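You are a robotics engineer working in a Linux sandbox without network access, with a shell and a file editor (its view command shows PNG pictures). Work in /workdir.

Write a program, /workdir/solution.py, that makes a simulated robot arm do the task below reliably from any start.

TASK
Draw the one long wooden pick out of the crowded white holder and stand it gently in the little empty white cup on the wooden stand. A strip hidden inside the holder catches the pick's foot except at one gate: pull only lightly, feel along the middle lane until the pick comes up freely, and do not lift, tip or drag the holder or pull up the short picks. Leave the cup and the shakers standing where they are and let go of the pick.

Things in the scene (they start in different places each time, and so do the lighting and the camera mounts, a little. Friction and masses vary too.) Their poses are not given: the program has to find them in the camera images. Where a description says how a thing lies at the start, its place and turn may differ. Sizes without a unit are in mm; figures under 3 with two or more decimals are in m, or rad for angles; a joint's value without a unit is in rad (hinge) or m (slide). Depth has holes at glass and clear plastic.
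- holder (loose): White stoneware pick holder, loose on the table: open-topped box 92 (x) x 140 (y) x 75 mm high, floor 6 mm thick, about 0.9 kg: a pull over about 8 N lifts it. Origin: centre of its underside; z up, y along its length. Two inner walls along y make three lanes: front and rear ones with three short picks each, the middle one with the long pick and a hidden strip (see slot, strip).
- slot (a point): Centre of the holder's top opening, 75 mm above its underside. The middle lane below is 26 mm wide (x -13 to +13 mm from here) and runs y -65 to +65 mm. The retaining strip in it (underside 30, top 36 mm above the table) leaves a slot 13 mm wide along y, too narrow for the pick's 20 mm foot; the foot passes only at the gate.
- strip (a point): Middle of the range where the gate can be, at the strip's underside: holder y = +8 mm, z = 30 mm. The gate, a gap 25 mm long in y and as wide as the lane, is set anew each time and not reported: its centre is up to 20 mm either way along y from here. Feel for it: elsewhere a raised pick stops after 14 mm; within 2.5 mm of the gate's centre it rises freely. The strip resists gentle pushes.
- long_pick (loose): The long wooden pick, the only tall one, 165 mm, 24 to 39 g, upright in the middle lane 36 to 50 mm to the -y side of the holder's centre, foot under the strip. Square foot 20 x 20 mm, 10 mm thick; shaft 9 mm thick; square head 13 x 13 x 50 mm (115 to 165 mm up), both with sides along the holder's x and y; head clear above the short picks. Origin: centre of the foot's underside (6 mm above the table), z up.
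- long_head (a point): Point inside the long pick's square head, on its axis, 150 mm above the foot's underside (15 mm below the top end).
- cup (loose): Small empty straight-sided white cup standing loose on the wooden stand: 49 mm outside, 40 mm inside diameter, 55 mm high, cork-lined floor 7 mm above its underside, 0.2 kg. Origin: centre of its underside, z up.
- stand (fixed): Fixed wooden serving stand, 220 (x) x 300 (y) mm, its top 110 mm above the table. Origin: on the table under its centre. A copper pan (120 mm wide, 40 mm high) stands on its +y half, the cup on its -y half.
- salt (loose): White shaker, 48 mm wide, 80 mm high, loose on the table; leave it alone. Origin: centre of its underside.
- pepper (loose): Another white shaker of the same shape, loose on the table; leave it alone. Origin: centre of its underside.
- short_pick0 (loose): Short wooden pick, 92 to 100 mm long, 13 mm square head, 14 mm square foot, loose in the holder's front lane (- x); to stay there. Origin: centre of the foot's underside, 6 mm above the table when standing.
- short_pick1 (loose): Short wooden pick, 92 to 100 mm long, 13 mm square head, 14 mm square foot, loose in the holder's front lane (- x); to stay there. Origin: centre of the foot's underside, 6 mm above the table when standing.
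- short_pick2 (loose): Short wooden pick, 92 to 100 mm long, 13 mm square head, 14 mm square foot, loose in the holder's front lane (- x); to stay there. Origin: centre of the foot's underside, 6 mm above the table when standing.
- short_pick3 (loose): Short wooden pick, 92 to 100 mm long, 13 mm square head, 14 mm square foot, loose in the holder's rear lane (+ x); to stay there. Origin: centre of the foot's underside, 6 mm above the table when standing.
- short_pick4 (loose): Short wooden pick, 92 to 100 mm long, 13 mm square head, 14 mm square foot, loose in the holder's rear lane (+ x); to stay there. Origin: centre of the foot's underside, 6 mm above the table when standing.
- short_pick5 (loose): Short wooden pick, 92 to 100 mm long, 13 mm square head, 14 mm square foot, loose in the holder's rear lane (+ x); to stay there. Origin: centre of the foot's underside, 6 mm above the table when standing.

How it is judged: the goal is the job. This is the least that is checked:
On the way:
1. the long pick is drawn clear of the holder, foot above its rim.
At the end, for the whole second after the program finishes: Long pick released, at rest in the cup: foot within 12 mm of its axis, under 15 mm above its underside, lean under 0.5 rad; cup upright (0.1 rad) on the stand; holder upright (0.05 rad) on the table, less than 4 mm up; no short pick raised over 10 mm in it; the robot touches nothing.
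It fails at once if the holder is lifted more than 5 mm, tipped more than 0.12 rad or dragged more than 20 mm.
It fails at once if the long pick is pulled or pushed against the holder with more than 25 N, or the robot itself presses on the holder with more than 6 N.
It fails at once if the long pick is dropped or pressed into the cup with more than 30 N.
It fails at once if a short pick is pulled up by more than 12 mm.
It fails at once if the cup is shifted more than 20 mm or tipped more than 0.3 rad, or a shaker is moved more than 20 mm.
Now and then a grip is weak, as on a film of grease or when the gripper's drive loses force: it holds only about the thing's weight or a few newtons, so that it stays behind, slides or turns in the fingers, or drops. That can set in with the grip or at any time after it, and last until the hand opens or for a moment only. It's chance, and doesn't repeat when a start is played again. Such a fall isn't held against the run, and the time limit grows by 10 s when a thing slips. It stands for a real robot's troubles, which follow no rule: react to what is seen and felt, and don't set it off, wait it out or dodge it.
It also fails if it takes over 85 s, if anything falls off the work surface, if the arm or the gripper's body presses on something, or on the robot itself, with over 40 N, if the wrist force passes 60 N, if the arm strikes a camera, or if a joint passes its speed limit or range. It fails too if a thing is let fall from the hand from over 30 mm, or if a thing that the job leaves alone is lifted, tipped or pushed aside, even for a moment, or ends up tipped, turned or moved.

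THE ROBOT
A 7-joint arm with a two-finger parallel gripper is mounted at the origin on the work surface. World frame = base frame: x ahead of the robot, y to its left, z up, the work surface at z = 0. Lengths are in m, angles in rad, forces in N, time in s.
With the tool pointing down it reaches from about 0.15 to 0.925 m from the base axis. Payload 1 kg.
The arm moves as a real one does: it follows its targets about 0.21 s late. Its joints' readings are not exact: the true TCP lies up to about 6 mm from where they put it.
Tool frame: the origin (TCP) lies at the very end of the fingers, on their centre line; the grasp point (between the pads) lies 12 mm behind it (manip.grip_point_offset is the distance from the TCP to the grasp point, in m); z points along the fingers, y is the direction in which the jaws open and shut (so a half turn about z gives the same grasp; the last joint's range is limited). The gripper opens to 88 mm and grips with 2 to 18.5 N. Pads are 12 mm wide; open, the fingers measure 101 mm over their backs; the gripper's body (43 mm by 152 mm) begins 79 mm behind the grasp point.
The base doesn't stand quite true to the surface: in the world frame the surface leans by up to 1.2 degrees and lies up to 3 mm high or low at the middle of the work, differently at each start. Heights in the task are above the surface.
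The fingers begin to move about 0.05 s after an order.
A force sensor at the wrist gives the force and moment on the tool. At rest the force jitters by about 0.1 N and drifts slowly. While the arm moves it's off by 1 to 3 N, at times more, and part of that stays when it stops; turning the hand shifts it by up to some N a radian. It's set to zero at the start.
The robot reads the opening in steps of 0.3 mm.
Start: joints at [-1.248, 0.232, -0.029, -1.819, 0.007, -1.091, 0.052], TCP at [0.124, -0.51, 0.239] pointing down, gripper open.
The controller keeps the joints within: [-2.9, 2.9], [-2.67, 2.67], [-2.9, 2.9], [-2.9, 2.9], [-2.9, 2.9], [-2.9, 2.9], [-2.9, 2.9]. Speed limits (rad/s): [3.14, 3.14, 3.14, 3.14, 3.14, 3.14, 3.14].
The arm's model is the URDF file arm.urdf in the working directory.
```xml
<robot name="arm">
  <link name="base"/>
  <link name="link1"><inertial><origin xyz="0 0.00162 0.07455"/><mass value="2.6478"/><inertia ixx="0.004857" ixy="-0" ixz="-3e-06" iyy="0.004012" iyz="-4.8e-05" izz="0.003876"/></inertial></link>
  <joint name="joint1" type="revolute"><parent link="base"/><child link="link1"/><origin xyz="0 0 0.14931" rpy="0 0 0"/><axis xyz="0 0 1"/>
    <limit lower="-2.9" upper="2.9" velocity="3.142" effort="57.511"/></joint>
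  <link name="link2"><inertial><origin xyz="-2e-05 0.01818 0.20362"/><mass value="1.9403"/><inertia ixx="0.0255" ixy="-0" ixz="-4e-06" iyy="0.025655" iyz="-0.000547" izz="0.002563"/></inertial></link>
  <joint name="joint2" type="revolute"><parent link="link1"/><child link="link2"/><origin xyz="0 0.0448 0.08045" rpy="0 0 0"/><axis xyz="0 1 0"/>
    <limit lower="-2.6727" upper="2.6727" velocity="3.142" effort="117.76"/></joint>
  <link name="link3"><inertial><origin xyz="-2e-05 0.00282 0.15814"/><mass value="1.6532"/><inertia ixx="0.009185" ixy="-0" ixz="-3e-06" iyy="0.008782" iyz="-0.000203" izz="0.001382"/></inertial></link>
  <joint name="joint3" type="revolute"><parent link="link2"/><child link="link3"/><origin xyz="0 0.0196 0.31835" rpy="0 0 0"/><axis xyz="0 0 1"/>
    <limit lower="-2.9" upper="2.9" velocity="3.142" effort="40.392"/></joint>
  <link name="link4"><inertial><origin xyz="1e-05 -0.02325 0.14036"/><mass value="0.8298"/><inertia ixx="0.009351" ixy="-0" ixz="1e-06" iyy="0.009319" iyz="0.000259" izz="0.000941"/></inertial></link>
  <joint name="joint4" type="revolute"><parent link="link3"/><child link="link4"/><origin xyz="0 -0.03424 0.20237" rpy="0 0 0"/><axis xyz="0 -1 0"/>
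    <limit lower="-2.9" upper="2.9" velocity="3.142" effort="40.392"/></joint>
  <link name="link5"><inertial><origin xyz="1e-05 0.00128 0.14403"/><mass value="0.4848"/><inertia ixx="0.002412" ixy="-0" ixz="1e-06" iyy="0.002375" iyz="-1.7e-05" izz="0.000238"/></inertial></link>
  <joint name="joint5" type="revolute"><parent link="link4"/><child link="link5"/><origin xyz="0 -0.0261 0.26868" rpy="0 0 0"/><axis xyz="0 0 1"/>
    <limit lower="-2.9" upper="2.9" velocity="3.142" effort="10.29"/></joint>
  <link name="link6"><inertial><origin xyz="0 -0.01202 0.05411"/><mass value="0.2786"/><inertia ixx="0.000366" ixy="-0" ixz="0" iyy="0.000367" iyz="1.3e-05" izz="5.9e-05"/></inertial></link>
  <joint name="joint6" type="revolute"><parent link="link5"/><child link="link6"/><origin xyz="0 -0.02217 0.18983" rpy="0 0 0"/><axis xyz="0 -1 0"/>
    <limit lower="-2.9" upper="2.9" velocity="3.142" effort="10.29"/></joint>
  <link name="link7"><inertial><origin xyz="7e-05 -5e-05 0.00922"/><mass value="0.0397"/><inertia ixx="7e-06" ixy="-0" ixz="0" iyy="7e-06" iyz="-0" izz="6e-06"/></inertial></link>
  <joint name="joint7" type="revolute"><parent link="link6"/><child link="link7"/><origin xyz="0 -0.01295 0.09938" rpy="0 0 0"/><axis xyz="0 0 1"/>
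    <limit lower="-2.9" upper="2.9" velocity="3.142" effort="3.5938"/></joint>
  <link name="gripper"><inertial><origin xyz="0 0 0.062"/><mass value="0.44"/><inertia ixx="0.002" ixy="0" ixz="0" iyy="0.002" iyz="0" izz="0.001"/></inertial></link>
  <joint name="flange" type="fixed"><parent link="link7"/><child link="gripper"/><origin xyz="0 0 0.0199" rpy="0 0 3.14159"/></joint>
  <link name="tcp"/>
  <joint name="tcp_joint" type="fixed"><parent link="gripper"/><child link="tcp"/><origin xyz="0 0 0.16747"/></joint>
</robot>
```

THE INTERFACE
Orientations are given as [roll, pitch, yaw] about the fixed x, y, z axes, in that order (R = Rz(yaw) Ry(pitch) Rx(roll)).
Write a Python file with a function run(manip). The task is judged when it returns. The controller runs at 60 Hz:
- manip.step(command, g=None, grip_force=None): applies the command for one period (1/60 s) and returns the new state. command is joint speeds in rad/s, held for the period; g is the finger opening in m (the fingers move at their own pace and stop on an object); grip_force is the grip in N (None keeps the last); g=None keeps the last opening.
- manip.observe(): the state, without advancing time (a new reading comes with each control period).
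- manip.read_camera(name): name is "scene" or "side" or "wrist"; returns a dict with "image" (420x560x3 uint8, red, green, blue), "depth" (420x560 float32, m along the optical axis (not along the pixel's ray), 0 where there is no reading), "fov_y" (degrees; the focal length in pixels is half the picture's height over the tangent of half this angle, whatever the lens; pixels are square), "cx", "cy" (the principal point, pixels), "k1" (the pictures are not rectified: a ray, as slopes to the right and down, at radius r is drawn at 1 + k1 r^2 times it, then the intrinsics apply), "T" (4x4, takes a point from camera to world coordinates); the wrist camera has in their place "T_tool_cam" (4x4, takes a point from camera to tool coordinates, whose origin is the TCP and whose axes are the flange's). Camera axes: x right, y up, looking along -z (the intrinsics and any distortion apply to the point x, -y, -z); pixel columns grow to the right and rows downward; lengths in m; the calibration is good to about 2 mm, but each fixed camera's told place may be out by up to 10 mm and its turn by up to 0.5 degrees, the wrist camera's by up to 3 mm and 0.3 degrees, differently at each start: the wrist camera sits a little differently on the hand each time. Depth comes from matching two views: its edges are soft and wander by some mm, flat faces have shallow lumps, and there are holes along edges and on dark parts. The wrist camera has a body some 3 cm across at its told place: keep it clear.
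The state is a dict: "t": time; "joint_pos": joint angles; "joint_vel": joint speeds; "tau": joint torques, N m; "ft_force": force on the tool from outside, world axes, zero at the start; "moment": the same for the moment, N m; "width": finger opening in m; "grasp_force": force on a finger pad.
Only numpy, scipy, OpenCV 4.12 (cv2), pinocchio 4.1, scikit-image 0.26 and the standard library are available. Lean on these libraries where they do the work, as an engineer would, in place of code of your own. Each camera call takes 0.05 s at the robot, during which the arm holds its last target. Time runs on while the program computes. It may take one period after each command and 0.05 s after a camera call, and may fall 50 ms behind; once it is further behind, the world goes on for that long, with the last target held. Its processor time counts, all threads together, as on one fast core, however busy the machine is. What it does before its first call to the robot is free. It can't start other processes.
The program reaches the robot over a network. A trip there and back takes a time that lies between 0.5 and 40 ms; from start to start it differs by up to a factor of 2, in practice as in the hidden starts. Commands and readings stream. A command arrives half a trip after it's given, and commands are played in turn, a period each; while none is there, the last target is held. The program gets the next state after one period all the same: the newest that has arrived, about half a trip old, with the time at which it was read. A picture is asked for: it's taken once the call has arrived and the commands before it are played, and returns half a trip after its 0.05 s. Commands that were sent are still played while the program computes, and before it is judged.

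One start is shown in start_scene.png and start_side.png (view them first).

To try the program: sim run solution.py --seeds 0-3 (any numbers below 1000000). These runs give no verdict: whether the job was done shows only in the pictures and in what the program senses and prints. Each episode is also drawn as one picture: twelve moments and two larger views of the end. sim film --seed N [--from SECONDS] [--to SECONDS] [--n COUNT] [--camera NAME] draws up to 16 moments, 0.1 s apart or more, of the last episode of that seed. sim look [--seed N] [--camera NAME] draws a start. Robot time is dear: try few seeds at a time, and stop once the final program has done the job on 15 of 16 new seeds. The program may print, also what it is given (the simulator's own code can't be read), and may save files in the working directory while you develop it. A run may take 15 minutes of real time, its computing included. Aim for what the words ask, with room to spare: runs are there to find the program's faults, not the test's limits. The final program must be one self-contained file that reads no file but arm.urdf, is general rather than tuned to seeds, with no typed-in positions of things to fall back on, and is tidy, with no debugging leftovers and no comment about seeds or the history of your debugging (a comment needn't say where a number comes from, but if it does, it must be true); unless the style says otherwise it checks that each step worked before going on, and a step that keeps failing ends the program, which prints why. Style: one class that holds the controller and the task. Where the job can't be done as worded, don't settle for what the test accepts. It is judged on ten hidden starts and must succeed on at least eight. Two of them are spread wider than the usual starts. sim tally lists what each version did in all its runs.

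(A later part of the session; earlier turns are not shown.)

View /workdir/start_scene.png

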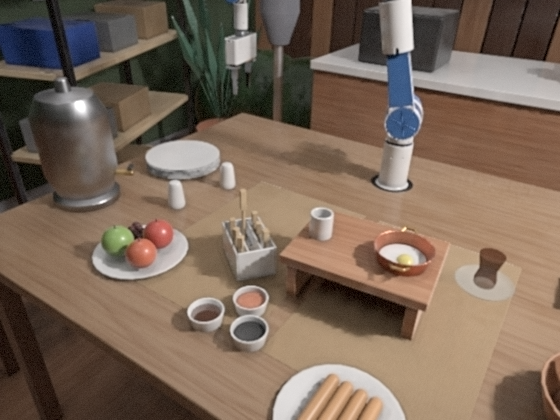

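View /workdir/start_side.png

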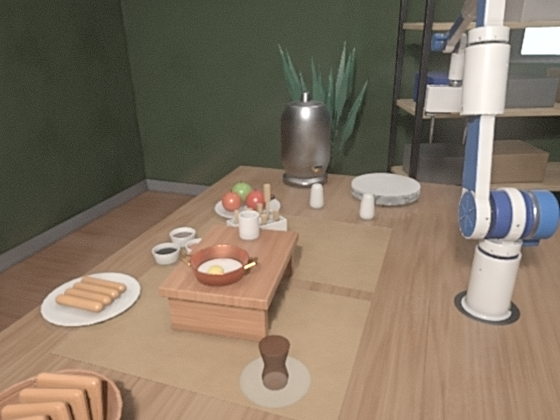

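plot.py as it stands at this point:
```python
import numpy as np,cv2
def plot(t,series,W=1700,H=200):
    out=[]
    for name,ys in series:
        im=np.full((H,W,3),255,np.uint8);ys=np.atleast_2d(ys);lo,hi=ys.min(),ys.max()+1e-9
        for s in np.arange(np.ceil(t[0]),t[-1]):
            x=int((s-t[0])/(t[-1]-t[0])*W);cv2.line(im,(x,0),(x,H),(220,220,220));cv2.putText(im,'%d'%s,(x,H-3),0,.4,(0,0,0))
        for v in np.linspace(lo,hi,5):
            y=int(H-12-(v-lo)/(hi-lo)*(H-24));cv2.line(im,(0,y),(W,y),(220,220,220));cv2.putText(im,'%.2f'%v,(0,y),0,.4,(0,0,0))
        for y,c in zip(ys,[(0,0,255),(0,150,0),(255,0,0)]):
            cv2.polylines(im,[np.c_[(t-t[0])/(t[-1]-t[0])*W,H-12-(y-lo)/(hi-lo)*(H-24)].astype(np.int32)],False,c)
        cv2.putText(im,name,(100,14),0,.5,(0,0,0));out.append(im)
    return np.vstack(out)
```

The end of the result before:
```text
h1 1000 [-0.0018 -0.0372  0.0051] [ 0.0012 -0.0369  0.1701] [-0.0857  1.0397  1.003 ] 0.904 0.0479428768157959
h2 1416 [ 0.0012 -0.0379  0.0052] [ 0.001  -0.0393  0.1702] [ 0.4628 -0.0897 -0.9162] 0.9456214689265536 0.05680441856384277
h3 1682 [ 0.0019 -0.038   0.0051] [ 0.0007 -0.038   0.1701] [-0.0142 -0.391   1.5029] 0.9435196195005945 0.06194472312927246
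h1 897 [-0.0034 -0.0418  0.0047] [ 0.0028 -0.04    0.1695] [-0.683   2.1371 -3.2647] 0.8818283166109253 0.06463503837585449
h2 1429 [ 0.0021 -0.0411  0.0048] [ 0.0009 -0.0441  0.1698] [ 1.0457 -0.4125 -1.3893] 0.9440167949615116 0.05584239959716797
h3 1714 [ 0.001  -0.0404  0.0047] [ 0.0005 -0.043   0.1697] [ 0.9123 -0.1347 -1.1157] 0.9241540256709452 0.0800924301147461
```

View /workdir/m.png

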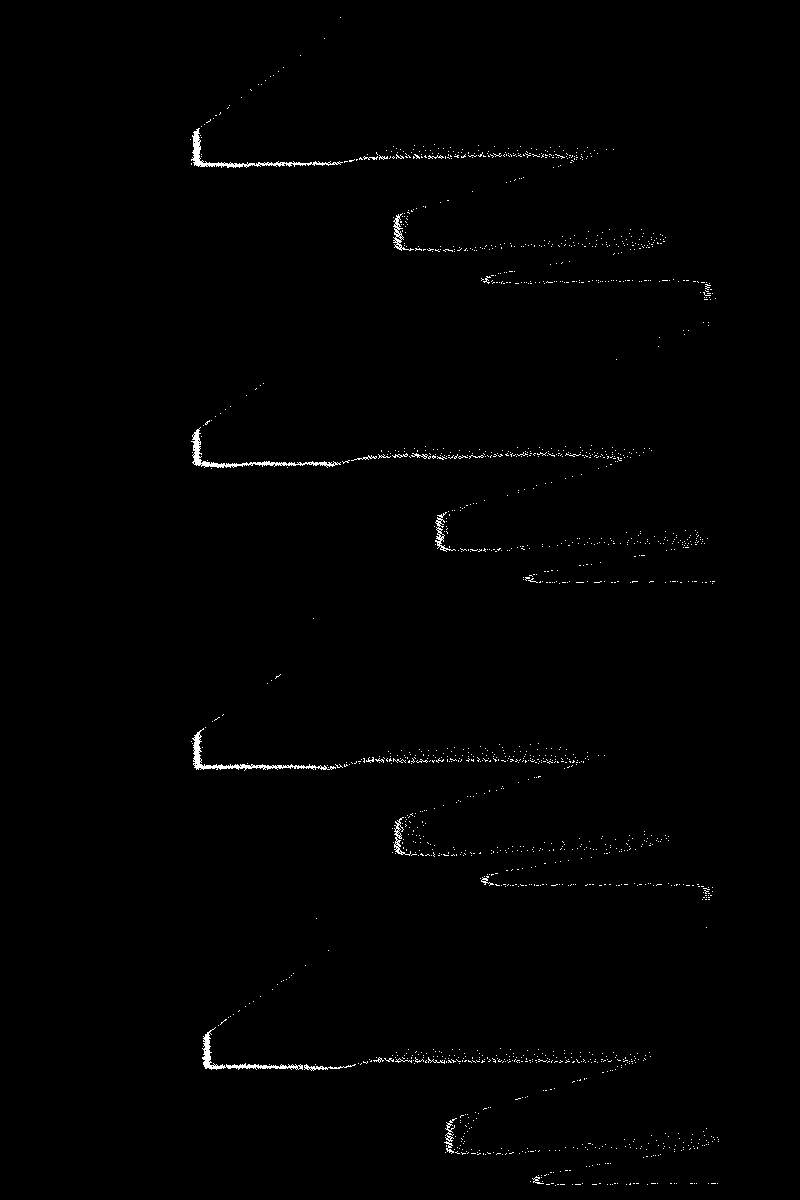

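```bash
cd /workdir; cat > solution.py <<'E'
"""Draw the long pick out of its holder through the hidden gate and stand it in the cup.

The scene camera gives the rough layout and the wrist camera the exact poses. The gate
is found by sliding the pick's foot along under the strip with a light, regulated pull.
The pick's seat in the fingers is measured before each delicate step; a pick that has
slipped or fallen is looked for and gripped again.

Poses are 4x4 matrices, in the world frame unless their name says otherwise.
"""
from collections import deque

import cv2
import numpy as np
import pinocchio as pin
from scipy import ndimage, optimize
from scipy.spatial.transform import Rotation

DT = 1 / 60
JOINT_RANGE = np.array([2.9, 2.67, 2.9, 2.9, 2.9, 2.9, 2.9]) - 0.1
JOINT_SPEED = 2.4
JOINT_MOBILITY = np.array([1, 1, 0.05, 1, 1, 1, 1])     # keeps the elbow upright
TOOL_DOWN = np.diag([1.0, -1.0, -1.0, 1.0])

# Holder frame
RIM_HEIGHT = 0.075
RIM_HALF_SIZE = np.array([0.0435, 0.0675])              # to the middle of the walls
HOLDER_FLOOR = 0.006
SHORT_PICK_TOP = 0.106
STRIP_TOP = 0.036
CATCH_HEIGHT = 0.020                                    # of the foot's underside
GATE_PLAY = 0.0025
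SWEEP_START, SWEEP_END = -0.019, 0.034

# Pick frame: foot, shaft and head as (middle height, half width, half length)
PICK_BOXES = np.array([[0.005, 0.010, 0.005], [0.0625, 0.0045, 0.0525], [0.140, 0.0065, 0.025]])
PICK_LENGTH = 0.165
HEAD_WIDTH = 0.013
GRIP_HEIGHT = 0.128                                     # of the fingertips

STAND_HEIGHT = 0.110
CUP_HEIGHT, CUP_FLOOR, CUP_RIM_RADIUS = 0.055, 0.007, 0.02225
CARRY_HEIGHT = 0.190                                    # of the foot, above the table

GRIP_FORCE = 18.0
APPROACH_OPENING = 0.036
PULL = 1.6                                              # N, against the strip
TOUCH = 0.6                                             # N, counts as contact
PULL_GAIN = 0.0003                                      # m/s per N
CREEP_SPEED = 0.0012
SLIDE_SPEED = 0.004
MAX_GRIPS = 5
MAX_SWEEPS = 2


class PickTransfer:
    """Controller, perception and task. A step that cannot be retried raises RuntimeError."""

    def __init__(self, manip):
        self.manip = manip
        self.model = pin.buildModelFromUrdf("arm.urdf")
        self.data = self.model.createData()
        self.tcp = self.model.getFrameId("tcp")
        self.rays = {}
        self.state = manip.observe()
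        self.target = np.array(self.state["joint_pos"])
        self.rest_posture = self.target.copy()
        self.forces = deque([self.state["ft_force"]], maxlen=15)
        self.tool_cam = None        # wrist camera in the tool frame
        self.table = None           # frame on the work surface, z along its normal
        self.holder = None
        self.cup = None             # centre of the cup's floor
        self.overview = None        # joints and depth picture of the undisturbed scene
        self.seat = None            # pick in the tool frame
        self.sweep_from = SWEEP_START

    # ---------------------------------------------------------------- task

    def run(self):
        self.survey()
        pick = self.inspect_holder()
        for _ in range(MAX_GRIPS):
            if self.grip(pick) and self.draw_out() and self.stand_in_cup():
                self.report("the pick stands in the cup")
                return
            pick = self.find_pick()
            if self.is_in_cup(pick):
                self.report("the pick has come to rest in the cup")
                return
        raise RuntimeError(f"the pick was not placed in {MAX_GRIPS} grips")

    def survey(self):
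        """Find holder and cup roughly, and keep an overview to find a fallen pick by."""
        self.calibrate_wrist_camera()
        self.table, self.holder, self.cup = self.rough_layout()
        ends = self.local(self.table, np.array([self.holder[:3, 3], self.cup[:3, 3]]))
        middle = np.r_[ends[:, :2].mean(axis=0), 0.05]
        self.travel(self.viewpoint(middle, 0.40))
        self.settle()
        self.overview = self.target.copy(), self.look()["depth"]

    def inspect_holder(self):
        """Measure the holder, then again with the hand turned as for the grip."""
        centre = self.local(self.table, self.holder[:3, 3]) + [0, 0, RIM_HEIGHT]
        self.travel(self.viewpoint(centre, 0.26))
        self.settle()
        self.fit_holder(self.look())
        pick = self.look_into_holder()
        if pick is None:
            raise RuntimeError("no long pick is seen in the holder")
        if self.local(self.holder, pick[:3, 3])[1] > 0:
            self.holder = self.holder @ self.pose(turn=[0, 0, np.pi])
        return pick

    def grip(self, pick):
        """Close the fingers on the pick's head and check that it sits between them."""
        grasp = self.plan_grasp(pick)
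        self.step(g=APPROACH_OPENING)
        self.travel_over(grasp @ self.pose([0, 0, -0.055]))
        self.move(grasp, speed=0.07)
        self.settle()
        self.wait(0.5, g=0.0, grip_force=GRIP_FORCE)
        self.seat = np.linalg.inv(self.tool()) @ pick
        if self.measure_seat():
            return True
        self.report("the fingers missed the head")
        self.let_go()
        return False

    def draw_out(self):
        """Bring the gripped pick up to carrying height, through the gate if it is in the holder."""
        foot = self.local(self.holder, self.held_pick()[:3, 3])
        if np.all(np.abs(foot) < [0.013, 0.065, RIM_HEIGHT]):
            self.put_upright_in_lane(foot)
            if foot[2] < STRIP_TOP - 0.004 and not self.feel_for_gate():
                self.set_down_in_holder()
                return False
        rise = CARRY_HEIGHT - self.local(self.table, self.held_pick()[:3, 3])[2]
        self.move(self.shifted([0, 0, rise]), speed=0.12)
        return True

    def put_upright_in_lane(self, foot):
        """Straighten a pick that was gripped leaning, about its foot."""
        if self.lean(self.held_pick()) > np.radians(3):
            upright = self.uprighted(self.held_pick(), self.holder)
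            upright[:3, 3] = self.world(self.holder, [0, foot[1], foot[2] + 0.004])
            self.move(upright @ np.linalg.inv(self.seat), speed=0.05)
            self.settle()

    def feel_for_gate(self):
        """Take the foot up through the gate. False if the pick slips in the fingers."""
        for sweep in range(MAX_SWEEPS):
            self.move_foot(z=(HOLDER_FLOOR + CATCH_HEIGHT) / 2)
            self.move_foot(y=self.sweep_from, z=CATCH_HEIGHT - 0.003)
            self.settle()
            edge = self.slide_under_strip(SLIDE_SPEED / (1 + sweep))
            if edge is None:
                self.report("no gate was felt along the lane")
                self.sweep_from = SWEEP_START
                continue
            self.sweep_from = max(SWEEP_START, edge - 0.005)
            self.wait(0.2)
            if not self.measure_seat() or self.foot()[2] < CATCH_HEIGHT + 0.001:
                self.report("the pick slipped in the fingers under the strip")
                return False
            self.report(f"gate felt at y = {1000 * (edge + GATE_PLAY):.1f} mm")
            self.move_foot(y=edge + GATE_PLAY - 0.0005)
            if self.move_until_touch(STRIP_TOP + 0.003 - self.foot()[2], 0.012, 3.0):
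                self.report("the foot jammed in the gate")
                continue
            return True
        self.set_down_in_holder()
        raise RuntimeError("the pick does not come up anywhere along the lane")

    def slide_under_strip(self, speed):
        """Pull lightly and slide along the lane for as long as the strip holds the foot.

        Returns the foot's y where the strip let go of it, or None at the end of the range.
        """
        goal = self.fk(self.target)
        along, up = self.holder[:3, 1], self.holder[:3, 2]
        unloaded = self.force(15)
        edge, catch = self.foot()[1], CATCH_HEIGHT + 0.001
        deadline = self.state["t"] + 10 + 1.5 * (SWEEP_END - edge) / speed
        while self.state["t"] < deadline:
            pull = (unloaded - self.force(3)) @ up
            _, y, z = self.foot()
            if pull > TOUCH:
                edge, catch = y, z
                climb = PULL_GAIN * (PULL - pull)
            else:
                climb = CREEP_SPEED if z < catch + 0.001 else 2.5 * CREEP_SPEED
            if z > catch + 0.003:
                return edge
            if y > SWEEP_END:
                break
            advance = speed * np.clip(pull / TOUCH - 0.7, 0, 1)
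            goal[:3, 3] += (advance * along + climb * up) * DT
            self.step(self.ik(goal, self.target))
        return None

    def set_down_in_holder(self):
        """Lower whatever is still in the fingers to the holder's floor and release it."""
        if self.measure_seat():
            self.move_foot(z=HOLDER_FLOOR + 0.003)
            self.move_until_touch(-0.005, 0.003, 1.0)
        self.let_go()

    def stand_in_cup(self):
        """Carry the pick to the cup, lower it onto the floor, release it and check."""
        self.travel(self.plan_placing())
        for height in (CARRY_HEIGHT - STAND_HEIGHT - CUP_FLOOR, CUP_HEIGHT, 0.012):
            self.settle()
            view = self.look()
            if not self.measure_seat(view):
                self.report("the pick fell out of the fingers")
                self.step(g=APPROACH_OPENING)
                return False
            if height > 0.02:
                self.fit_cup(view)
            break
        self.move(self.over_cup(CUP_HEIGHT + 0.004), speed=0.06)
        self.move(self.over_cup(0.004), speed=0.06)
        self.settle()
        if not self.move_until_touch(-0.010, 0.003, 1.0):
            self.report("the cup's floor was not felt")
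        self.let_go()
        pick = self.pick_above(self.look(), self.cup, 0.06, CUP_HEIGHT + 0.015)
        return pick is not None and self.is_in_cup(pick)

    def let_go(self):
        self.wait(0.5, g=APPROACH_OPENING)
        self.move(self.fk(self.target) @ self.pose([0, 0, -0.07]), speed=0.10)
        self.settle()

    def find_pick(self):
        raise RuntimeError("todo")

    def look_into_holder(self):
        """From straight above, refresh the holder's pose and find the long pick in it."""
        facing = self.holder[:2, 0] @ self.holder[:2, 3] > 0
        above = self.pose([0, 0, 0.22], [0, 0, 0 if facing else np.pi])
        self.travel_over(self.holder @ above @ TOOL_DOWN)
        self.settle()
        view = self.look()
        self.fit_holder(view)
        return self.pick_above(view, self.holder, 0.10, SHORT_PICK_TOP + 0.006)

    def is_in_cup(self, pick):
        foot = self.local(self.cup, pick[:3, 3])
        return np.hypot(*foot[:2]) < 0.018 and abs(foot[2]) < 0.008 and self.lean(pick) < 0.5

    def report(self, message):
        print(f"{self.state['t']:5.1f} s: {message}")

    # ------------------------------------------------------------ planning

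    def viewpoint(self, point, height):
        """Tool pointing down from a height with the camera aimed at a point (table frame)."""
        tool = self.pose([0, 0, height], [0, 0, np.arctan2(point[1], point[0])]) @ TOOL_DOWN
        eye, axis = (tool @ self.tool_cam)[:3, 3], (tool @ self.tool_cam)[:3, 2]
        tool[:2, 3] = point[:2] - (eye + axis * (point[2] - eye[2]) / axis[2])[:2]
        return self.table @ tool

    def plan_grasp(self, pick):
        options = [pick @ self.pose([0, 0, GRIP_HEIGHT], [0, 0, k * np.pi / 2]) @ TOOL_DOWN for k in range(4)]
        return max(options, key=lambda T: T[:3, 0] @ self.tool()[:3, 0])

    def plan_placing(self):
        """Tool pose that holds the pick upright above the cup."""
        pick = self.uprighted(self.held_pick(), self.table)
        swing = np.arctan2(self.cup[1, 3], self.cup[0, 3]) - np.arctan2(pick[1, 3], pick[0, 3])
        pick = self.pose(turn=swing * self.table[:3, 2]) @ pick
        pick[:3, 3] = self.world(self.cup, [0, 0, CARRY_HEIGHT - STAND_HEIGHT - CUP_FLOOR])
        return pick @ np.linalg.inv(self.seat)

    def over_cup(self, height):
        """Tool pose that holds the pick upright on the cup's axis, the foot at a height."""
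        pick = self.uprighted(self.fk(self.target) @ self.seat, self.cup)
        pick[:3, 3] = self.world(self.cup, [0, 0, height])
        return pick @ np.linalg.inv(self.seat)

    # ---------------------------------------------------------- perception

    def look(self, camera="wrist"):
        """A picture with its points in the world and, for the wrist, in the tool frame."""
        view = self.manip.read_camera(camera)
        self.state = self.manip.observe()
        if camera not in self.rays:
            self.rays[camera] = self.pixel_rays(view)
        points = self.rays[camera] * view["depth"][..., None]
        view["valid"] = view["depth"] > 0
        view["white"] = cv2.cvtColor(view["image"], cv2.COLOR_RGB2HSV)[..., 1] < 60
        if camera == "wrist":
            mount = view["T_tool_cam"] if self.tool_cam is None else self.tool_cam
            view["in_tool"] = self.world(mount, points)
            view["points"] = self.world(self.tool(), view["in_tool"])
            hand = view["valid"] & (view["in_tool"][..., 2] < 0.004)
            view["scene"] = view["valid"] & ~ndimage.maximum_filter(hand, 7)
        else:
            view["points"] = self.world(view["T"], points)
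        return view

    @staticmethod
    def pixel_rays(view):
        rows, cols = view["depth"].shape
        focal = rows / 2 / np.tan(np.radians(view["fov_y"]) / 2)
        v, u = np.mgrid[:rows, :cols]
        drawn = np.dstack([u - view["cx"], view["cy"] - v]) / focal
        slopes = drawn
        for _ in range(3):
            slopes = drawn / (1 + view["k1"] * (slopes ** 2).sum(axis=2, keepdims=True))
        return np.dstack([slopes, -np.ones((rows, cols))])

    def calibrate_wrist_camera(self):
        """Centre the wrist camera's told place between the open fingers' pads."""
        view = self.look()
        points = view["in_tool"][view["valid"]]
        pads = points[(np.abs(points[:, 0]) < 0.004) & (np.abs(points[:, 2] + 0.02) < 0.012)]
        sides = [pads[np.abs(pads[:, 1] - side * self.state["width"] / 2) < 0.006, 1] for side in (-1, 1)]
        self.tool_cam = np.array(view["T_tool_cam"])
        if min(map(len, sides)) > 20:
            self.tool_cam[1, 3] -= np.mean([np.median(side) for side in sides])

    def fit_surface(self, points, height=0.0):
        """Frame on the table, fitted to a level face at about the given height above it."""
        points = points[np.abs(points[:, 2] - height) < 0.04][::7]
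        if len(points) < 100:
            raise RuntimeError("the surface is not seen")
        design = np.c_[points[:, :2], np.ones(len(points))]
        plane = np.array([0, 0, np.median(points[:, 2])])
        for tolerance in (0.02, 0.01, 0.005, 0.003, 0.002):
            near = np.abs(points[:, 2] - design @ plane) < tolerance
            plane = np.linalg.lstsq(design[near], points[near, 2], rcond=None)[0]
        return self.pose([0, 0, plane[2]], [plane[1], -plane[0], 0]) @ self.pose([0, 0, -height])

    def rough_layout(self):
        """Table frame and the places of holder and cup, from the scene camera."""
        view = self.look("scene")
        seen = view["valid"] & (np.linalg.norm(view["points"][..., :2], axis=2) < 0.93)
        table = self.fit_surface(view["points"][seen])
        points, white = self.local(table, view["points"][seen]), view["white"][seen]
        cell, size, height = 0.005, 400, points[:, 2]
        index = np.ravel_multi_index((points[:, :2] / cell + size / 2).astype(int).T, (size, size))

        def count(chosen):
            return np.bincount(index[chosen], minlength=size * size).reshape(size, size)

        def densest(cells, diameter, name):
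            disc = cv2.getStructuringElement(cv2.MORPH_ELLIPSE, (diameter, diameter))
            score = cv2.filter2D(cells.astype(np.float32), -1, disc.astype(np.float32))
            if score.max() < diameter:
                raise RuntimeError(f"the {name} is not seen")
            return (np.array(np.unravel_index(score.argmax(), score.shape)) + 0.5 - size / 2) * cell

        level = ndimage.binary_closing(count(np.abs(height - STAND_HEIGHT) < 0.006))
        labels, found = ndimage.label(ndimage.binary_opening(level, np.ones((7, 7))))
        if not found:
            raise RuntimeError("the stand is not seen")
        top = np.argwhere(labels == 1 + np.bincount(labels.ravel())[1:].argmax())
        outline = cv2.convexHull(top[:, ::-1].astype(np.int32))
        stand = ndimage.maximum_filter(cv2.fillConvexPoly(np.zeros((size, size), np.uint8), outline, 1), 7) > 0
        tall = ndimage.maximum_filter(ndimage.uniform_filter(count(height > 0.2) * 1.0, 3) > 1, 17)
        walls = count(white & (height > 0.045) & (height < RIM_HEIGHT + 0.01)) > 0
        rim = count(white & (np.abs(height - STAND_HEIGHT - CUP_HEIGHT) < 0.012)) > 0
        holder = self.pose([*densest(walls & ~tall & ~stand, 31, "holder"), 0])
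        cup = self.pose([*densest(rim & stand, 11, "cup"), STAND_HEIGHT + CUP_FLOOR])
        return table, table @ holder, table @ cup

    def fit_holder(self, view):
        """Fit the rim's rectangle, keeping the nearer of its two possible headings."""
        self.table = self.fit_surface(view["points"][view["scene"]])
        guess = np.linalg.inv(self.table) @ self.holder
        points = self.local(self.table, view["points"][view["scene"] & view["white"]]) - [*guess[:2, 3], 0]
        rim = points[(np.abs(points[:, 2] - RIM_HEIGHT) < 0.0045) & (np.hypot(*points.T[:2]) < 0.13), :2]
        if len(rim) < 200:
            raise RuntimeError("the holder's rim is not seen")

        def axes(yaw):
            return np.array([[np.cos(yaw), -np.sin(yaw)], [np.sin(yaw), np.cos(yaw)]])

        def vote(yaw):
            score, centre = 0, []
            for millimetres, half in zip((rim @ axes(yaw)).T * 1000, (RIM_HALF_SIZE * 1000).astype(int)):
                profile = np.convolve(np.bincount((millimetres + 200).astype(int), minlength=400), np.ones(5), "same")
                both_walls = np.sqrt(profile[:-2 * half] * profile[2 * half:])
                score += both_walls.max()
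                centre.append((both_walls.argmax() + half - 199.5) / 1000)
            return score, yaw, *centre

        heading = np.arctan2(guess[1, 0], guess[0, 0])
        start = max(vote(heading + turn) for turn in np.radians(np.arange(-90, 90, 2)))[1:]
        fit = optimize.least_squares(lambda x: (np.abs(rim @ axes(x[0]) - x[1:]) - RIM_HALF_SIZE).max(axis=1),
                                     start, loss="cauchy", f_scale=0.002)
        if np.mean(np.abs(fit.fun) < 0.003) < 0.5:
            raise RuntimeError("the white thing in view is not the holder")
        centre = guess[:2, 3] + axes(fit.x[0]) @ fit.x[1:]
        self.holder = self.table @ self.pose([*centre, 0], [0, 0, fit.x[0]])

    def fit_cup(self, view):
        """Fit the cup's rim, leaving out the pick in the hand."""
        points, white = view["points"][view["scene"]], view["white"][view["scene"]]
        near = np.hypot(*self.local(self.cup, points).T[:2]) < 0.10
        near &= self.pick_distance(self.local(self.held_pick(), points)) > 0.004
        on_stand = near & (np.abs(self.local(self.table, points)[:, 2] - STAND_HEIGHT) < 0.015)
        surface = self.fit_surface(points[on_stand], STAND_HEIGHT)
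        points = self.local(surface, points[near & white])
        centre = self.local(surface, self.cup[:3, 3])[:2]
        rim = points[(np.abs(points[:, 2] - STAND_HEIGHT - CUP_HEIGHT) < 0.005)
                     & (np.hypot(*(points[:, :2] - centre).T) < 0.055), :2]
        if len(rim) < 80:
            raise RuntimeError("the cup's rim is not seen")
        fit = optimize.least_squares(lambda c: np.hypot(*(rim - c).T) - CUP_RIM_RADIUS,
                                     rim.mean(axis=0), loss="cauchy", f_scale=0.002)
        if np.mean(np.abs(fit.fun) < 0.003) < 0.6:
            raise RuntimeError("the white thing on the stand is not the cup")
        self.cup = surface @ self.pose([*fit.x, STAND_HEIGHT + CUP_FLOOR])

    @staticmethod
    def pick_distance(points):
        """Signed distance from the pick's surface, of points in its frame."""
        across = np.abs(points[:, :2]).max(axis=1, keepdims=True) - PICK_BOXES[:, 1]
        along = np.abs(points[:, 2:] - PICK_BOXES[:, 0]) - PICK_BOXES[:, 2]
        return np.maximum(across, along).min(axis=1)

    def fit_pick(self, points, guess, free=range(6)):
        """Refine the pick's pose. Returns it and the number of points on its surface.

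        free names the shifts (0-2) and turns (3-5) about the head that may change.
        """
        near = points[self.pick_distance(self.local(guess, points)) < 0.008]
        if len(near) < 30:
            return guess, 0
        near = near[::1 + len(near) // 600]
        head = self.pose([0, 0, PICK_BOXES[2, 0]])
        to_foot = np.linalg.inv(head)

        def moved(x):
            change = np.zeros(6)
            change[list(free)] = x
            return guess @ head @ self.pose(change[:3], 10 * change[3:]) @ to_foot

        x = np.zeros(len(free))
        for scale in (0.002, 0.0007):
            x = optimize.least_squares(lambda x: self.pick_distance(self.local(moved(x), near)), x, loss="cauchy",
                                       f_scale=scale, x_scale=0.001, max_nfev=15, ftol=1e-4).x
        return moved(x), np.sum(np.abs(self.pick_distance(self.local(moved(x), points))) < 0.0015)

    def pick_above(self, view, frame, radius, height):
        """The pick sticking up out of the holder or the cup, or None."""
        points = self.local(frame, view["points"][view["scene"]])
        points = points[(np.hypot(*points.T[:2]) < radius) & (points[:, 2] > height)]
        if len(points) < 100:
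            return None
        top = np.median(points[points[:, 2] > np.percentile(points[:, 2], 85)], axis=0)
        pick, support = self.fit_pick(points, self.pose(top - [0, 0, PICK_LENGTH]))
        if support < 0.5 * len(points):
            return None
        if pick[2, 2] > np.cos(np.radians(3)):
            pick = self.pose(self.world(pick, [0, 0, PICK_LENGTH]) - [0, 0, PICK_LENGTH])
        return frame @ pick

    def measure_seat(self, view=None):
        """Measure how the pick has slid and turned between the pads. False if it is gone."""
        if abs(self.state["width"] - HEAD_WIDTH) > 0.0055:
            return False
        view = view or self.look()
        points = view["in_tool"][view["valid"]]
        points = points[np.abs(points[:, 1]) < 0.0025]
        close = points[np.hypot(points[:, 0], points[:, 2] + 0.015) < 0.06]
        if len(close) < 50:
            return False

        def face(pitch):
            turned = self.pose(turn=[0, pitch, 0]) @ TOOL_DOWN
            across, _, along = self.local(turned, close).T
            counts, edges = np.histogram(across, np.arange(-0.03, 0.03, 0.0005))
            counts = np.convolve(counts, np.ones(3), "same")
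            offset = edges[counts.argmax()]
            on_face = along[np.abs(across - offset) < 0.0015]
            top = np.percentile(on_face, 99) if len(on_face) else 0.0
            return counts.max(), turned @ self.pose([offset - HEAD_WIDTH / 2, 0, top - PICK_LENGTH])

        last = np.arctan2(-self.seat[0, 2], -self.seat[2, 2])
        guess = max((face(last + turn) for turn in np.radians(np.arange(-50, 51, 2))), key=lambda f: f[0])[1]
        seat, support = self.fit_pick(points, guess, free=(0, 2, 4))
        if support < 100:
            return False
        self.seat = seat
        return True

    # -------------------------------------------------------------- motion

    def fk(self, joints):
        pin.framesForwardKinematics(self.model, self.data, np.asarray(joints))
        return self.data.oMf[self.tcp].homogeneous.copy()

    def ik(self, goal, joints, iterations=2):
        for _ in range(iterations):
            now = self.fk(joints)
            error = np.r_[goal[:3, 3] - now[:3, 3], pin.log3(goal[:3, :3] @ now[:3, :3].T)]
            jacobian = pin.computeFrameJacobian(self.model, self.data, joints, self.tcp, pin.LOCAL_WORLD_ALIGNED)
            weighted = jacobian * JOINT_MOBILITY
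            change = weighted.T @ np.linalg.solve(weighted @ jacobian.T + 1e-5 * np.eye(6), error)
            joints = joints + change / max(1.0, np.abs(change).max() / 0.3)
        return joints

    def solve(self, goal):
        """Joints within range for a far pose, the nearest of those found, or None."""
        resting = np.r_[np.arctan2(goal[1, 3], goal[0, 3]), self.rest_posture[1:]]
        solutions = []
        for start in (self.target, resting):
            joints = self.ik(goal, start, 40)
            joints[4:] = (joints[4:] + np.pi) % (2 * np.pi) - np.pi
            if np.all(np.abs(joints) < JOINT_RANGE) and np.allclose(self.fk(joints), goal, atol=1e-3):
                solutions.append(joints)
        return min(solutions, key=lambda q: np.abs(q - self.target).sum(), default=None)

    def step(self, joints=None, **gripper):
        speed = np.zeros(7)
        if joints is not None:
            speed = (np.clip(joints, -JOINT_RANGE, JOINT_RANGE) - self.target) / DT
            speed /= max(1.0, np.abs(speed).max() / JOINT_SPEED)
        self.target = self.target + speed * DT
        self.state = self.manip.step(speed, **gripper)
        self.forces.append(self.state["ft_force"])

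    def wait(self, seconds, **gripper):
        for _ in range(round(seconds / DT)):
            self.step(**gripper)

    def settle(self):
        """Let the lagging arm catch up with its target."""
        self.wait(0.45)

    @staticmethod
    def progress(duration):
        """Minimum-jerk progress from 0 to 1, one value a period."""
        u = np.linspace(0, 1, round(duration / DT) + 1)[1:]
        return u ** 3 * (10 - 15 * u + 6 * u ** 2)

    def move(self, goal, speed):
        """Straight line at a mean speed."""
        start = self.fk(self.target)
        shift, turn = goal[:3, 3] - start[:3, 3], pin.log3(goal[:3, :3] @ start[:3, :3].T)
        for s in self.progress(max(0.35, np.linalg.norm(shift) / speed, np.linalg.norm(turn) / (6 * speed))):
            tool = self.pose(turn=s * turn) @ start
            tool[:3, 3] = start[:3, 3] + s * shift
            self.step(self.ik(tool, self.target))

    def travel(self, goal):
        """Move through free space, in joint space."""
        joints = self.solve(goal)
        if joints is None:
            raise RuntimeError("a pose is out of the arm's reach")
        self.move_joints(joints)

    def move_joints(self, joints):
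        start = self.target
        distance = np.linalg.norm(self.fk(joints)[:3, 3] - self.fk(start)[:3, 3])
        for s in self.progress(max(0.5 + distance / 0.35, np.abs(joints - start).max() / 1.0)):
            self.step(start + s * (joints - start))

    def travel_over(self, goal):
        self.travel(goal)

    def move_foot(self, y=None, z=None):
        """Move the held pick's foot to a place in the lane (holder frame)."""
        foot = self.local(self.holder, (self.fk(self.target) @ self.seat)[:3, 3])
        shift = [0, 0 if y is None else y - foot[1], 0 if z is None else z - foot[2]]
        self.move(self.pose(self.holder[:3, :3] @ shift) @ self.fk(self.target), speed=0.03)

    def move_until_touch(self, rise, speed, limit):
        """Move up or down steadily. True, and eased off again, if a force opposes it."""
        direction = np.sign(rise) * self.table[:3, 2]
        goal, unloaded = self.fk(self.target), self.force(15)
        steps = round(abs(rise) / speed / DT)
        for k in range(steps + 15):
            if (unloaded - self.force(3)) @ direction > limit:
                self.move(self.pose(-0.25 * speed * direction) @ goal, speed=0.05)
                return True
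            if k < steps:
                goal[:3, 3] += direction * speed * DT
            self.step(self.ik(goal, self.target))
        return False

    def force(self, samples):
        return np.mean(list(self.forces)[-samples:], axis=0)

    # ------------------------------------------------------------ geometry

    def tool(self):
        return self.fk(self.state["joint_pos"])

    def held_pick(self):
        return self.tool() @ self.seat

    def foot(self):
        """The held pick's foot in the holder frame."""
        return self.local(self.holder, self.held_pick()[:3, 3])

    def shifted(self, shift):
        """The tool's target pose, shifted along the table's axes."""
        return self.pose(self.table[:3, :3] @ shift) @ self.fk(self.target)

    def lean(self, pick):
        return np.arccos(np.clip(pick[:3, 2] @ self.table[:3, 2], -1, 1))

    @staticmethod
    def uprighted(pick, frame):
        """The pick turned the short way about its foot onto the frame's z axis."""
        upright = pick.copy()
        upright[:3, :3] = Rotation.align_vectors(frame[:3, 2], pick[:3, 2])[0].as_matrix() @ pick[:3, :3]
        return upright

    @staticmethod
    def pose(shift=(0, 0, 0), turn=(0, 0, 0)):
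        return pin.SE3(pin.exp3(np.array(turn, float)), np.array(shift, float)).homogeneous

    @staticmethod
    def local(frame, points):
        return (points - frame[:3, 3]) @ frame[:3, :3]

    @staticmethod
    def world(frame, points):
        return np.asarray(points) @ frame[:3, :3].T + frame[:3, 3]


def run(manip):
    try:
        PickTransfer(manip).run()
    except RuntimeError as reason:
        print(f"Stopped: {reason}")
E
cat > dev.py <<'E'
import sys; sys.path.insert(0,'/workdir')
import pickle,time,traceback,numpy as np
import solution as S
class D(S.PickTransfer):
    def __init__(s,m):
        s.L=[];s.V=[];s.E=[];super().__init__(m)
    def step(s,*a,**k):
        super().step(*a,**k);t=s.state
        s.L.append(np.r_[t['t'],s.fk(s.target)[:3,3],s.tool()[:3,3],t['ft_force'],t['moment'],t['width'],t['grasp_force']])
    def look(s,camera='wrist'):
        v=super().look(camera);s.V.append(dict({k:v[k] for k in v if k not in('points','in_tool','scene','white','valid')},t=s.state['t'],tool=s.tool(),cam=camera,mount=s.tool_cam));return v
    def measure_seat(s,*a):
        r=super().measure_seat(*a);top=s.world(s.seat,[0,0,.165])
        s.report(f"seat {r} top {(top*1000).round(1)} foot {(s.seat[:3,3]*1000).round(1)} w {s.state['width']:.4f} gf {s.state['grasp_force']:.1f}");return r
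    def fit_cup(s,v):
        a=s.cup.copy();super().fit_cup(v);s.report(f"cup {s.cup[:3,3].round(4)} moved {((s.cup-a)[:3,3]*1000).round(1)} tilt {np.degrees(s.lean(s.cup)):.2f}")
    def pick_above(s,v,f,*a):
        p=super().pick_above(v,f,*a);s.report('pick none' if p is None else f"pick foot {(s.local(f,p[:3,3])*1000).round(1)} lean {np.degrees(s.lean(p)):.1f}");return p
def go(d):
    try: d.run()
    except RuntimeError as e: print('STOP',e)
    except Exception: traceback.print_exc(file=sys.stdout)
    finally:
        L=np.array(d.L);n=f'd/r{time.time_ns()%10**15//10**5}.pkl';print(n)
        w=(np.abs(L[:,13]-.013)<.001)&(L[:,14]<15)&(L[:,14]>0);print('weak at',np.unique(L[w,0].round(0)))
        pickle.dump(dict(log=L,V=d.V,H=d.holder,table=d.table,cup=d.cup),open(n,'wb'))
def run(m): go(D(m))
E
cat > pl.py <<'E'
import sys,pickle;from plot import *
im=[]
for f in sys.argv[1:]:
    o=pickle.load(open(f,'rb'));L=o['log'];H=o['H'];L=L[np.argmax(L[:,14]>1)-30:]
    a=(L[:,1:4]-H[:3,3])@H[:3,:3]*1000;b=(L[:,4:7]-H[:3,3])@H[:3,:3]*1000
    im.append(plot(L[:,0],[('z',np.clip([a[:,2],b[:,2]],142,156)),('y',np.clip([a[:,1],b[:,1]],-45,40)),('F',(L[:,7:10]@H[:3,:3]).T),('grip',[L[:,14],np.minimum(L[:,13]*1000,20)])],H=160))
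cv2.imwrite('m.png',np.vstack(im))
E
sim run dev.py --seeds 3-4
```

```text
seed 3: ran (31.7 s, 0.28 s of it while the program computed)
  peaks (forces smoothed over 0.04 s; joint_speed as a share of its limit): {'wrist_N': 5.97, 'joint_speed': 0.56}
  printed:
      7.3 s: pick foot [ 1.9 43.1  4.9] lean 0.0
      9.8 s: seat True top [ -0.    0.  -36.3] foot [  0.5   0.  128.7] w 0.0129 gf 18.0
     18.9 s: seat True top [ -0.1   0.  -36.2] foot [  0.4   0.  128.8] w 0.0129 gf 18.0
     18.9 s: gate felt at y = -6.7 mm
     24.4 s: seat True top [ -0.1   0.  -36.2] foot [  0.6   0.  128.8] w 0.0129 gf 18.0
     24.4 s: cup [0.6292 0.2439 0.1175] moved [-0.5  1.7  0.1] tilt 0.10
     30.4 s: pick foot [ 0.2  0.1 -0.3] lean 0.1
     30.4 s: the pick stands in the cup
    d/r2176608366.pkl
    weak at [9.]
seed 4: ran (20.39 s, 0.2 s of it while the program computed)
  peaks (forces smoothed over 0.04 s; joint_speed as a share of its limit): {'wrist_N': 0.49, 'joint_speed': 0.35}
  printed:
      6.2 s: pick foot [-1.  39.5  5.2] lean 0.0
      8.7 s: seat True top [ -0.6   0.  -36.7] foot [ -2.    0.  128.3] w 0.0129 gf 18.0
     15.1 s: seat True top [ -1.    0.  -31.5] foot [-1.000e-01  0.000e+00  1.335e+02] w 0.0129 gf 4.3
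     15.1 s: the pick slipped in the fingers under the strip
     15.2 s: seat True top [ -1.1   0.  -31.5] foot [ -0.3   0.  133.5] w 0.0129 gf 4.3
    STOP todo
    d/r2176486146.pkl
    weak at [ 8.  9. 10. 11. 12. 13. 14. 15. 16. 17.]
seed 3 drawn, picture: /workdir/pics/film_11_3.png
seed 4 drawn, picture: /workdir/pics/film_11_4.png
2 run
```

```bash
cd /workdir; python pl.py d/r2176608366.pkl d/r2176486146.pkl
```

View /workdir/m.png

View /workdir/pics/film_11_3.png

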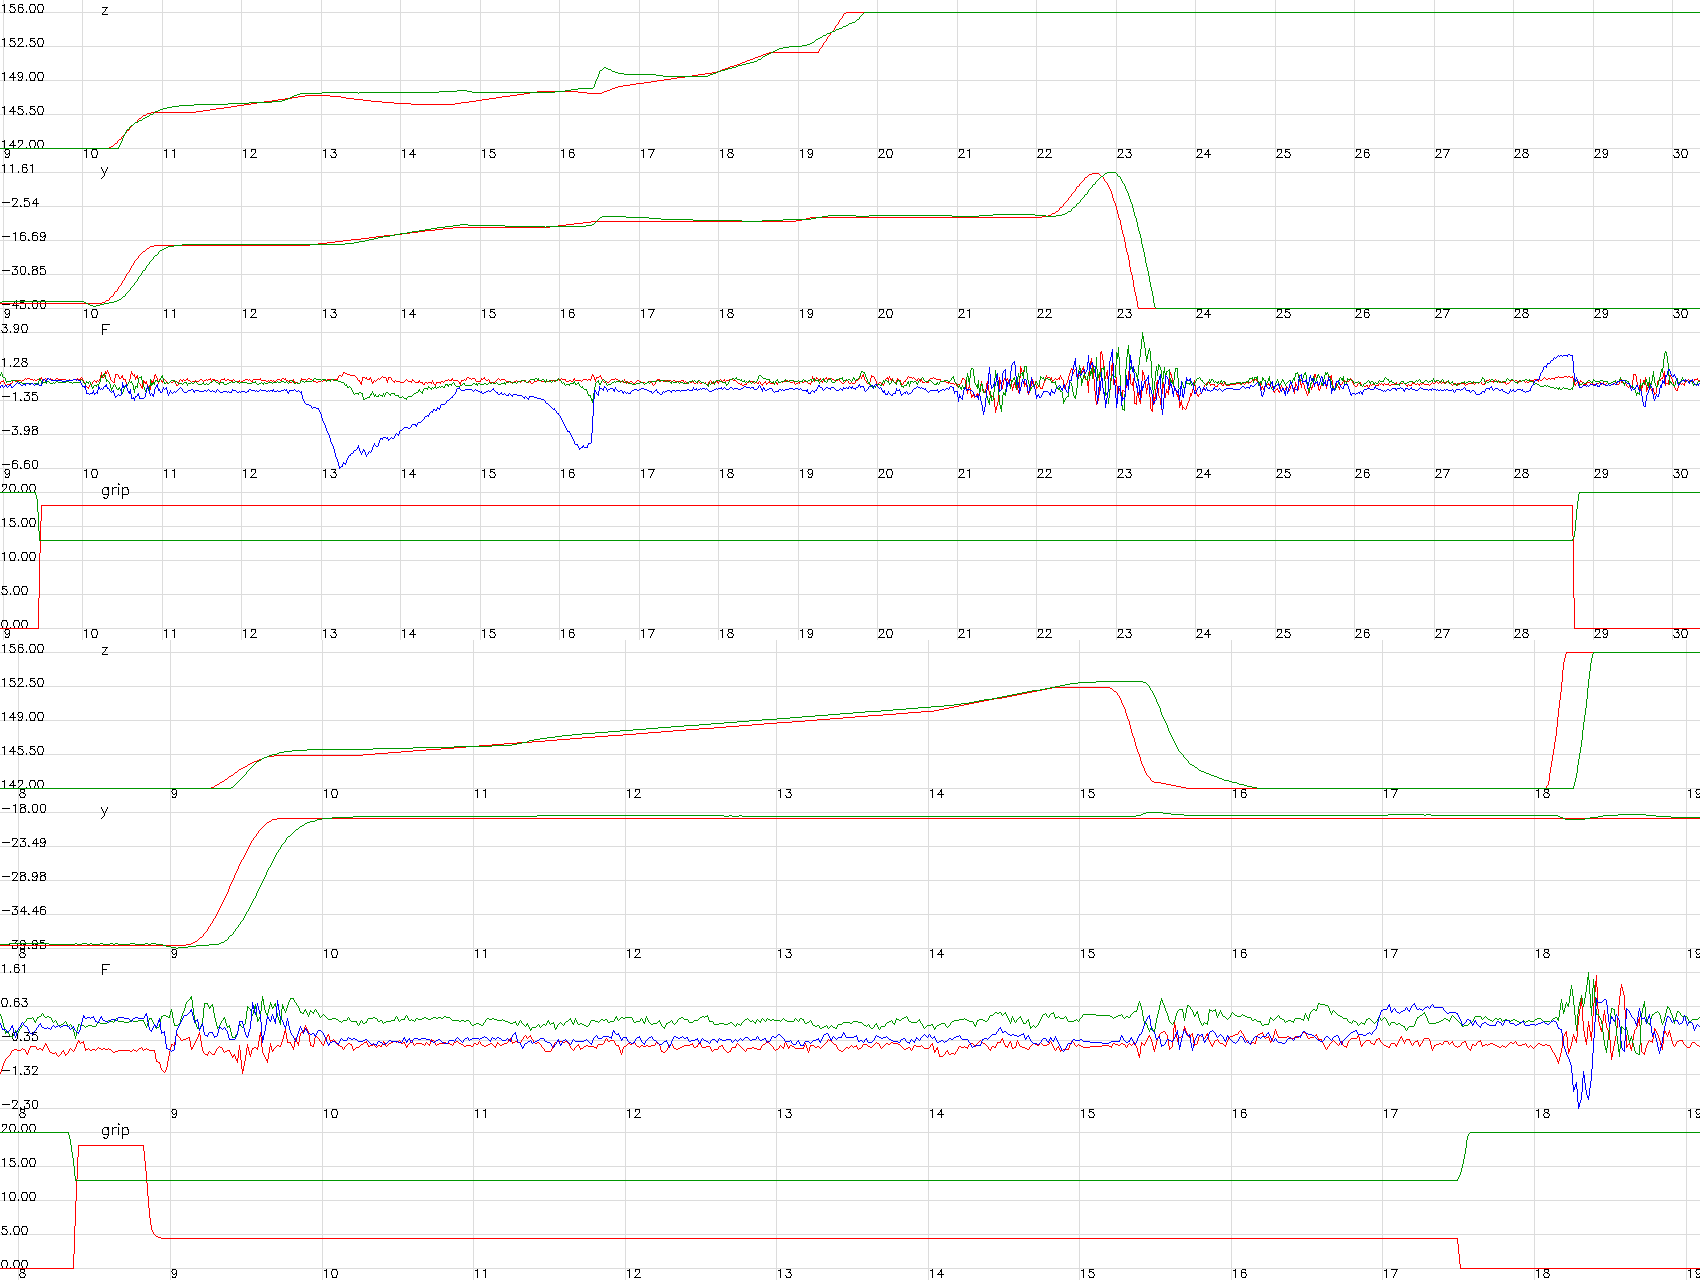

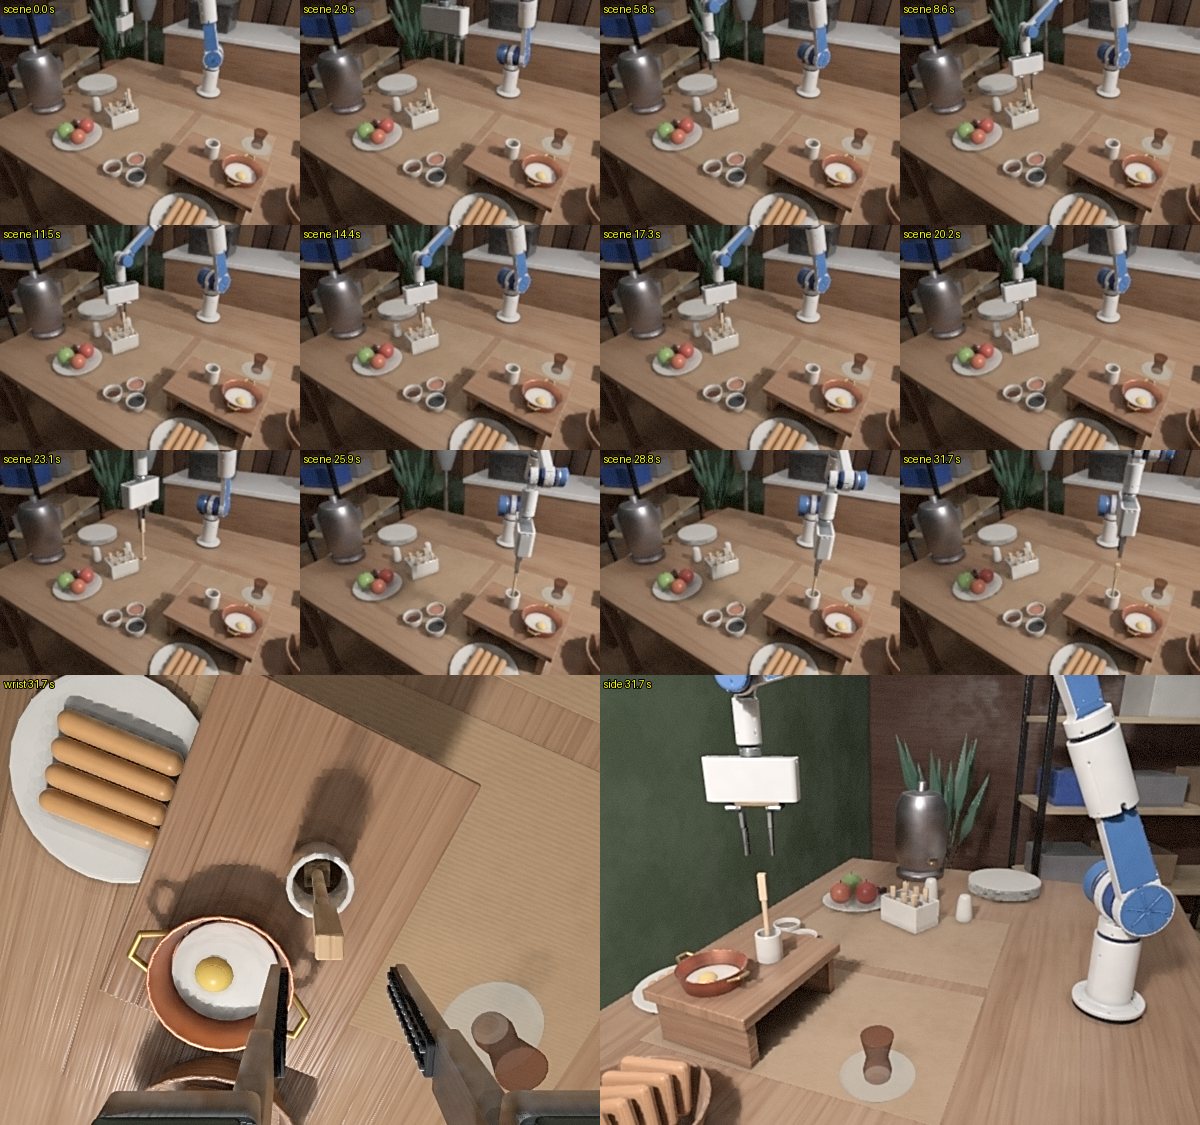

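```bash
cd /workdir; python - <<'E'
s=open('solution.py').read()
a=s.index("        goal = self.fk(self.target)\n        along, up");b=s.index("    def set_down_in_holder")
s=s[:a]+'''        start = self.fk(self.target)
        along, up = self.holder[:3, 1], self.holder[:3, 2]
        unloaded = self.force(15)
        first = self.foot()[1]
        edge, catch = self.sweep_from, CATCH_HEIGHT + 0.001
        slid = raised = advance = 0.0
        deadline = self.state["t"] + 10 + 1.5 * (SWEEP_END - first) / speed
        while self.state["t"] < deadline:
            pull = (unloaded - self.force(3)) @ up
            _, y, z = self.foot()
            if pull > TOUCH:
                edge, catch = max(y, edge), z
                climb = PULL_GAIN * (PULL - pull)
            else:
                climb = CREEP_SPEED if z < catch + 0.0012 else 3 * CREEP_SPEED
            if z > catch + 0.003:
                return edge
            if y > SWEEP_END:
                break
            advance = np.clip((edge + GATE_PLAY - first - slid) / 0.25, 0, min(speed, advance + 0.003 * DT))
            slid += advance * DT
            raised += climb * DT
            give = PULL_GIVE * max(0.0, pull - TOUCH)
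            self.step(self.ik(self.pose(slid * along + (raised - give) * up) @ start, self.target))
        return None

'''+s[b:]
s=s.replace("y=self.sweep_from, z=CATCH_HEIGHT - 0.003","y=self.sweep_from - RUN_UP, z=CATCH_HEIGHT - 0.003")
s=s.replace("CREEP_SPEED = 0.0012","PULL_GIVE = 0.0001\nRUN_UP = 0.014\nCREEP_SPEED = 0.0008").replace("PULL = 1.6 ","PULL = 1.8 ")
s=s.replace('''        raise RuntimeError("todo")''','''        return self.look_into_holder()''')
open('solution.py','w').write(s)
s=open('dev.py').read()
s=s.replace("t['grasp_force']])","t['grasp_force'],s.target,t['joint_pos'],t['tau']])")
open('dev.py','w').write(s)
s=open('pl.py').read()
s=s.replace("('grip',","('qerr124 mrad',np.clip((np.roll(L[:,15:22],12,0)-L[:,22:29])[:,[0,1,3]].T*1000,-8,8)),('grip',")
open('pl.py','w').write(s)
E
sim run dev.py --seeds 3-5
```

```text
seed 3: ran (33.53 s, 0.38 s of it while the program computed)
  peaks (forces smoothed over 0.04 s; joint_speed as a share of its limit): {'wrist_N': 3.56, 'joint_speed': 0.56}
  printed:
      7.2 s: pick foot [ 2.  43.2  4.9] lean 0.0
      9.8 s: seat True top [  0.1   0.  -36.3] foot [  0.6   0.  128.7] w 0.0129 gf 18.0
     20.5 s: seat True top [  0.2   0.  -36.2] foot [  0.3   0.  128.8] w 0.0129 gf 18.0
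     20.5 s: gate felt at y = -7.8 mm
     26.2 s: seat True top [  0.3   0.  -36.2] foot [  0.3   0.  128.8] w 0.0129 gf 18.0
     26.2 s: cup [0.6294 0.2437 0.1175] moved [-0.3  1.6  0.1] tilt 0.05
     32.2 s: pick foot [ 0.2 -0.2 -0.3] lean 0.1
     32.2 s: the pick stands in the cup
    d/r2177833041.pkl
    weak at [9.]
seed 4: ran (36.92 s, 0.46 s of it while the program computed)
  peaks (forces smoothed over 0.04 s; joint_speed as a share of its limit): {'wrist_N': 3.21, 'joint_speed': 0.35}
  printed:
      6.3 s: pick foot [-1.1 39.   5.4] lean 0.0
      8.9 s: seat True top [ -0.3   0.  -36.4] foot [ -1.8   0.  128.6] w 0.0129 gf 18.0
     24.6 s: seat True top [ -0.4   0.  -36.4] foot [ -1.6   0.  128.6] w 0.0129 gf 18.0
     24.6 s: gate felt at y = 12.3 mm
     29.7 s: seat True top [ -0.5   0.  -36.2] foot [ -1.4   0.  128.8] w 0.0129 gf 18.0
     29.7 s: cup [0.523  0.2406 0.1127] moved [  3.8   7.8 -13.2] tilt 0.12
     35.6 s: pick foot [1.4 0.1 0.3] lean 0.1
     35.6 s: the pick stands in the cup
    d/r2177902992.pkl
    weak at [9.]
seed 5: ran (33.61 s, 0.28 s of it while the program computed)
  peaks (forces smoothed over 0.04 s; joint_speed as a share of its limit): {'wrist_N': 4.47, 'joint_speed': 0.28}
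  printed:
      6.2 s: pick foot [ -1.6 -43.9   5.5] lean 0.0
      8.6 s: seat True top [ -0.7   0.  -36.6] foot [ -1.    0.  128.4] w 0.0129 gf 6.8
     22.1 s: seat True top [ -0.5   0.  -34.5] foot [ -0.9   0.  130.5] w 0.0129 gf 18.0
     22.1 s: gate felt at y = -9.2 mm
     26.7 s: seat True top [ -0.4   0.  -34.5] foot [ -1.    0.  130.5] w 0.0129 gf 18.0
     26.7 s: cup [0.6023 0.1403 0.1141] moved [-0.5  9.5 -8.5] tilt 0.10
     32.3 s: pick foot [ 1.7 -0.7  0.7] lean 0.1
     32.3 s: the pick stands in the cup
    d/r2177892316.pkl
    weak at [ 8.  9. 10. 11. 12. 13. 14. 15. 16.]
seed 3 drawn, picture: /workdir/pics/film_14_3.png
seed 4 drawn, picture: /workdir/pics/film_14_4.png
seed 5 drawn, picture: /workdir/pics/film_14_5.png
3 run
```

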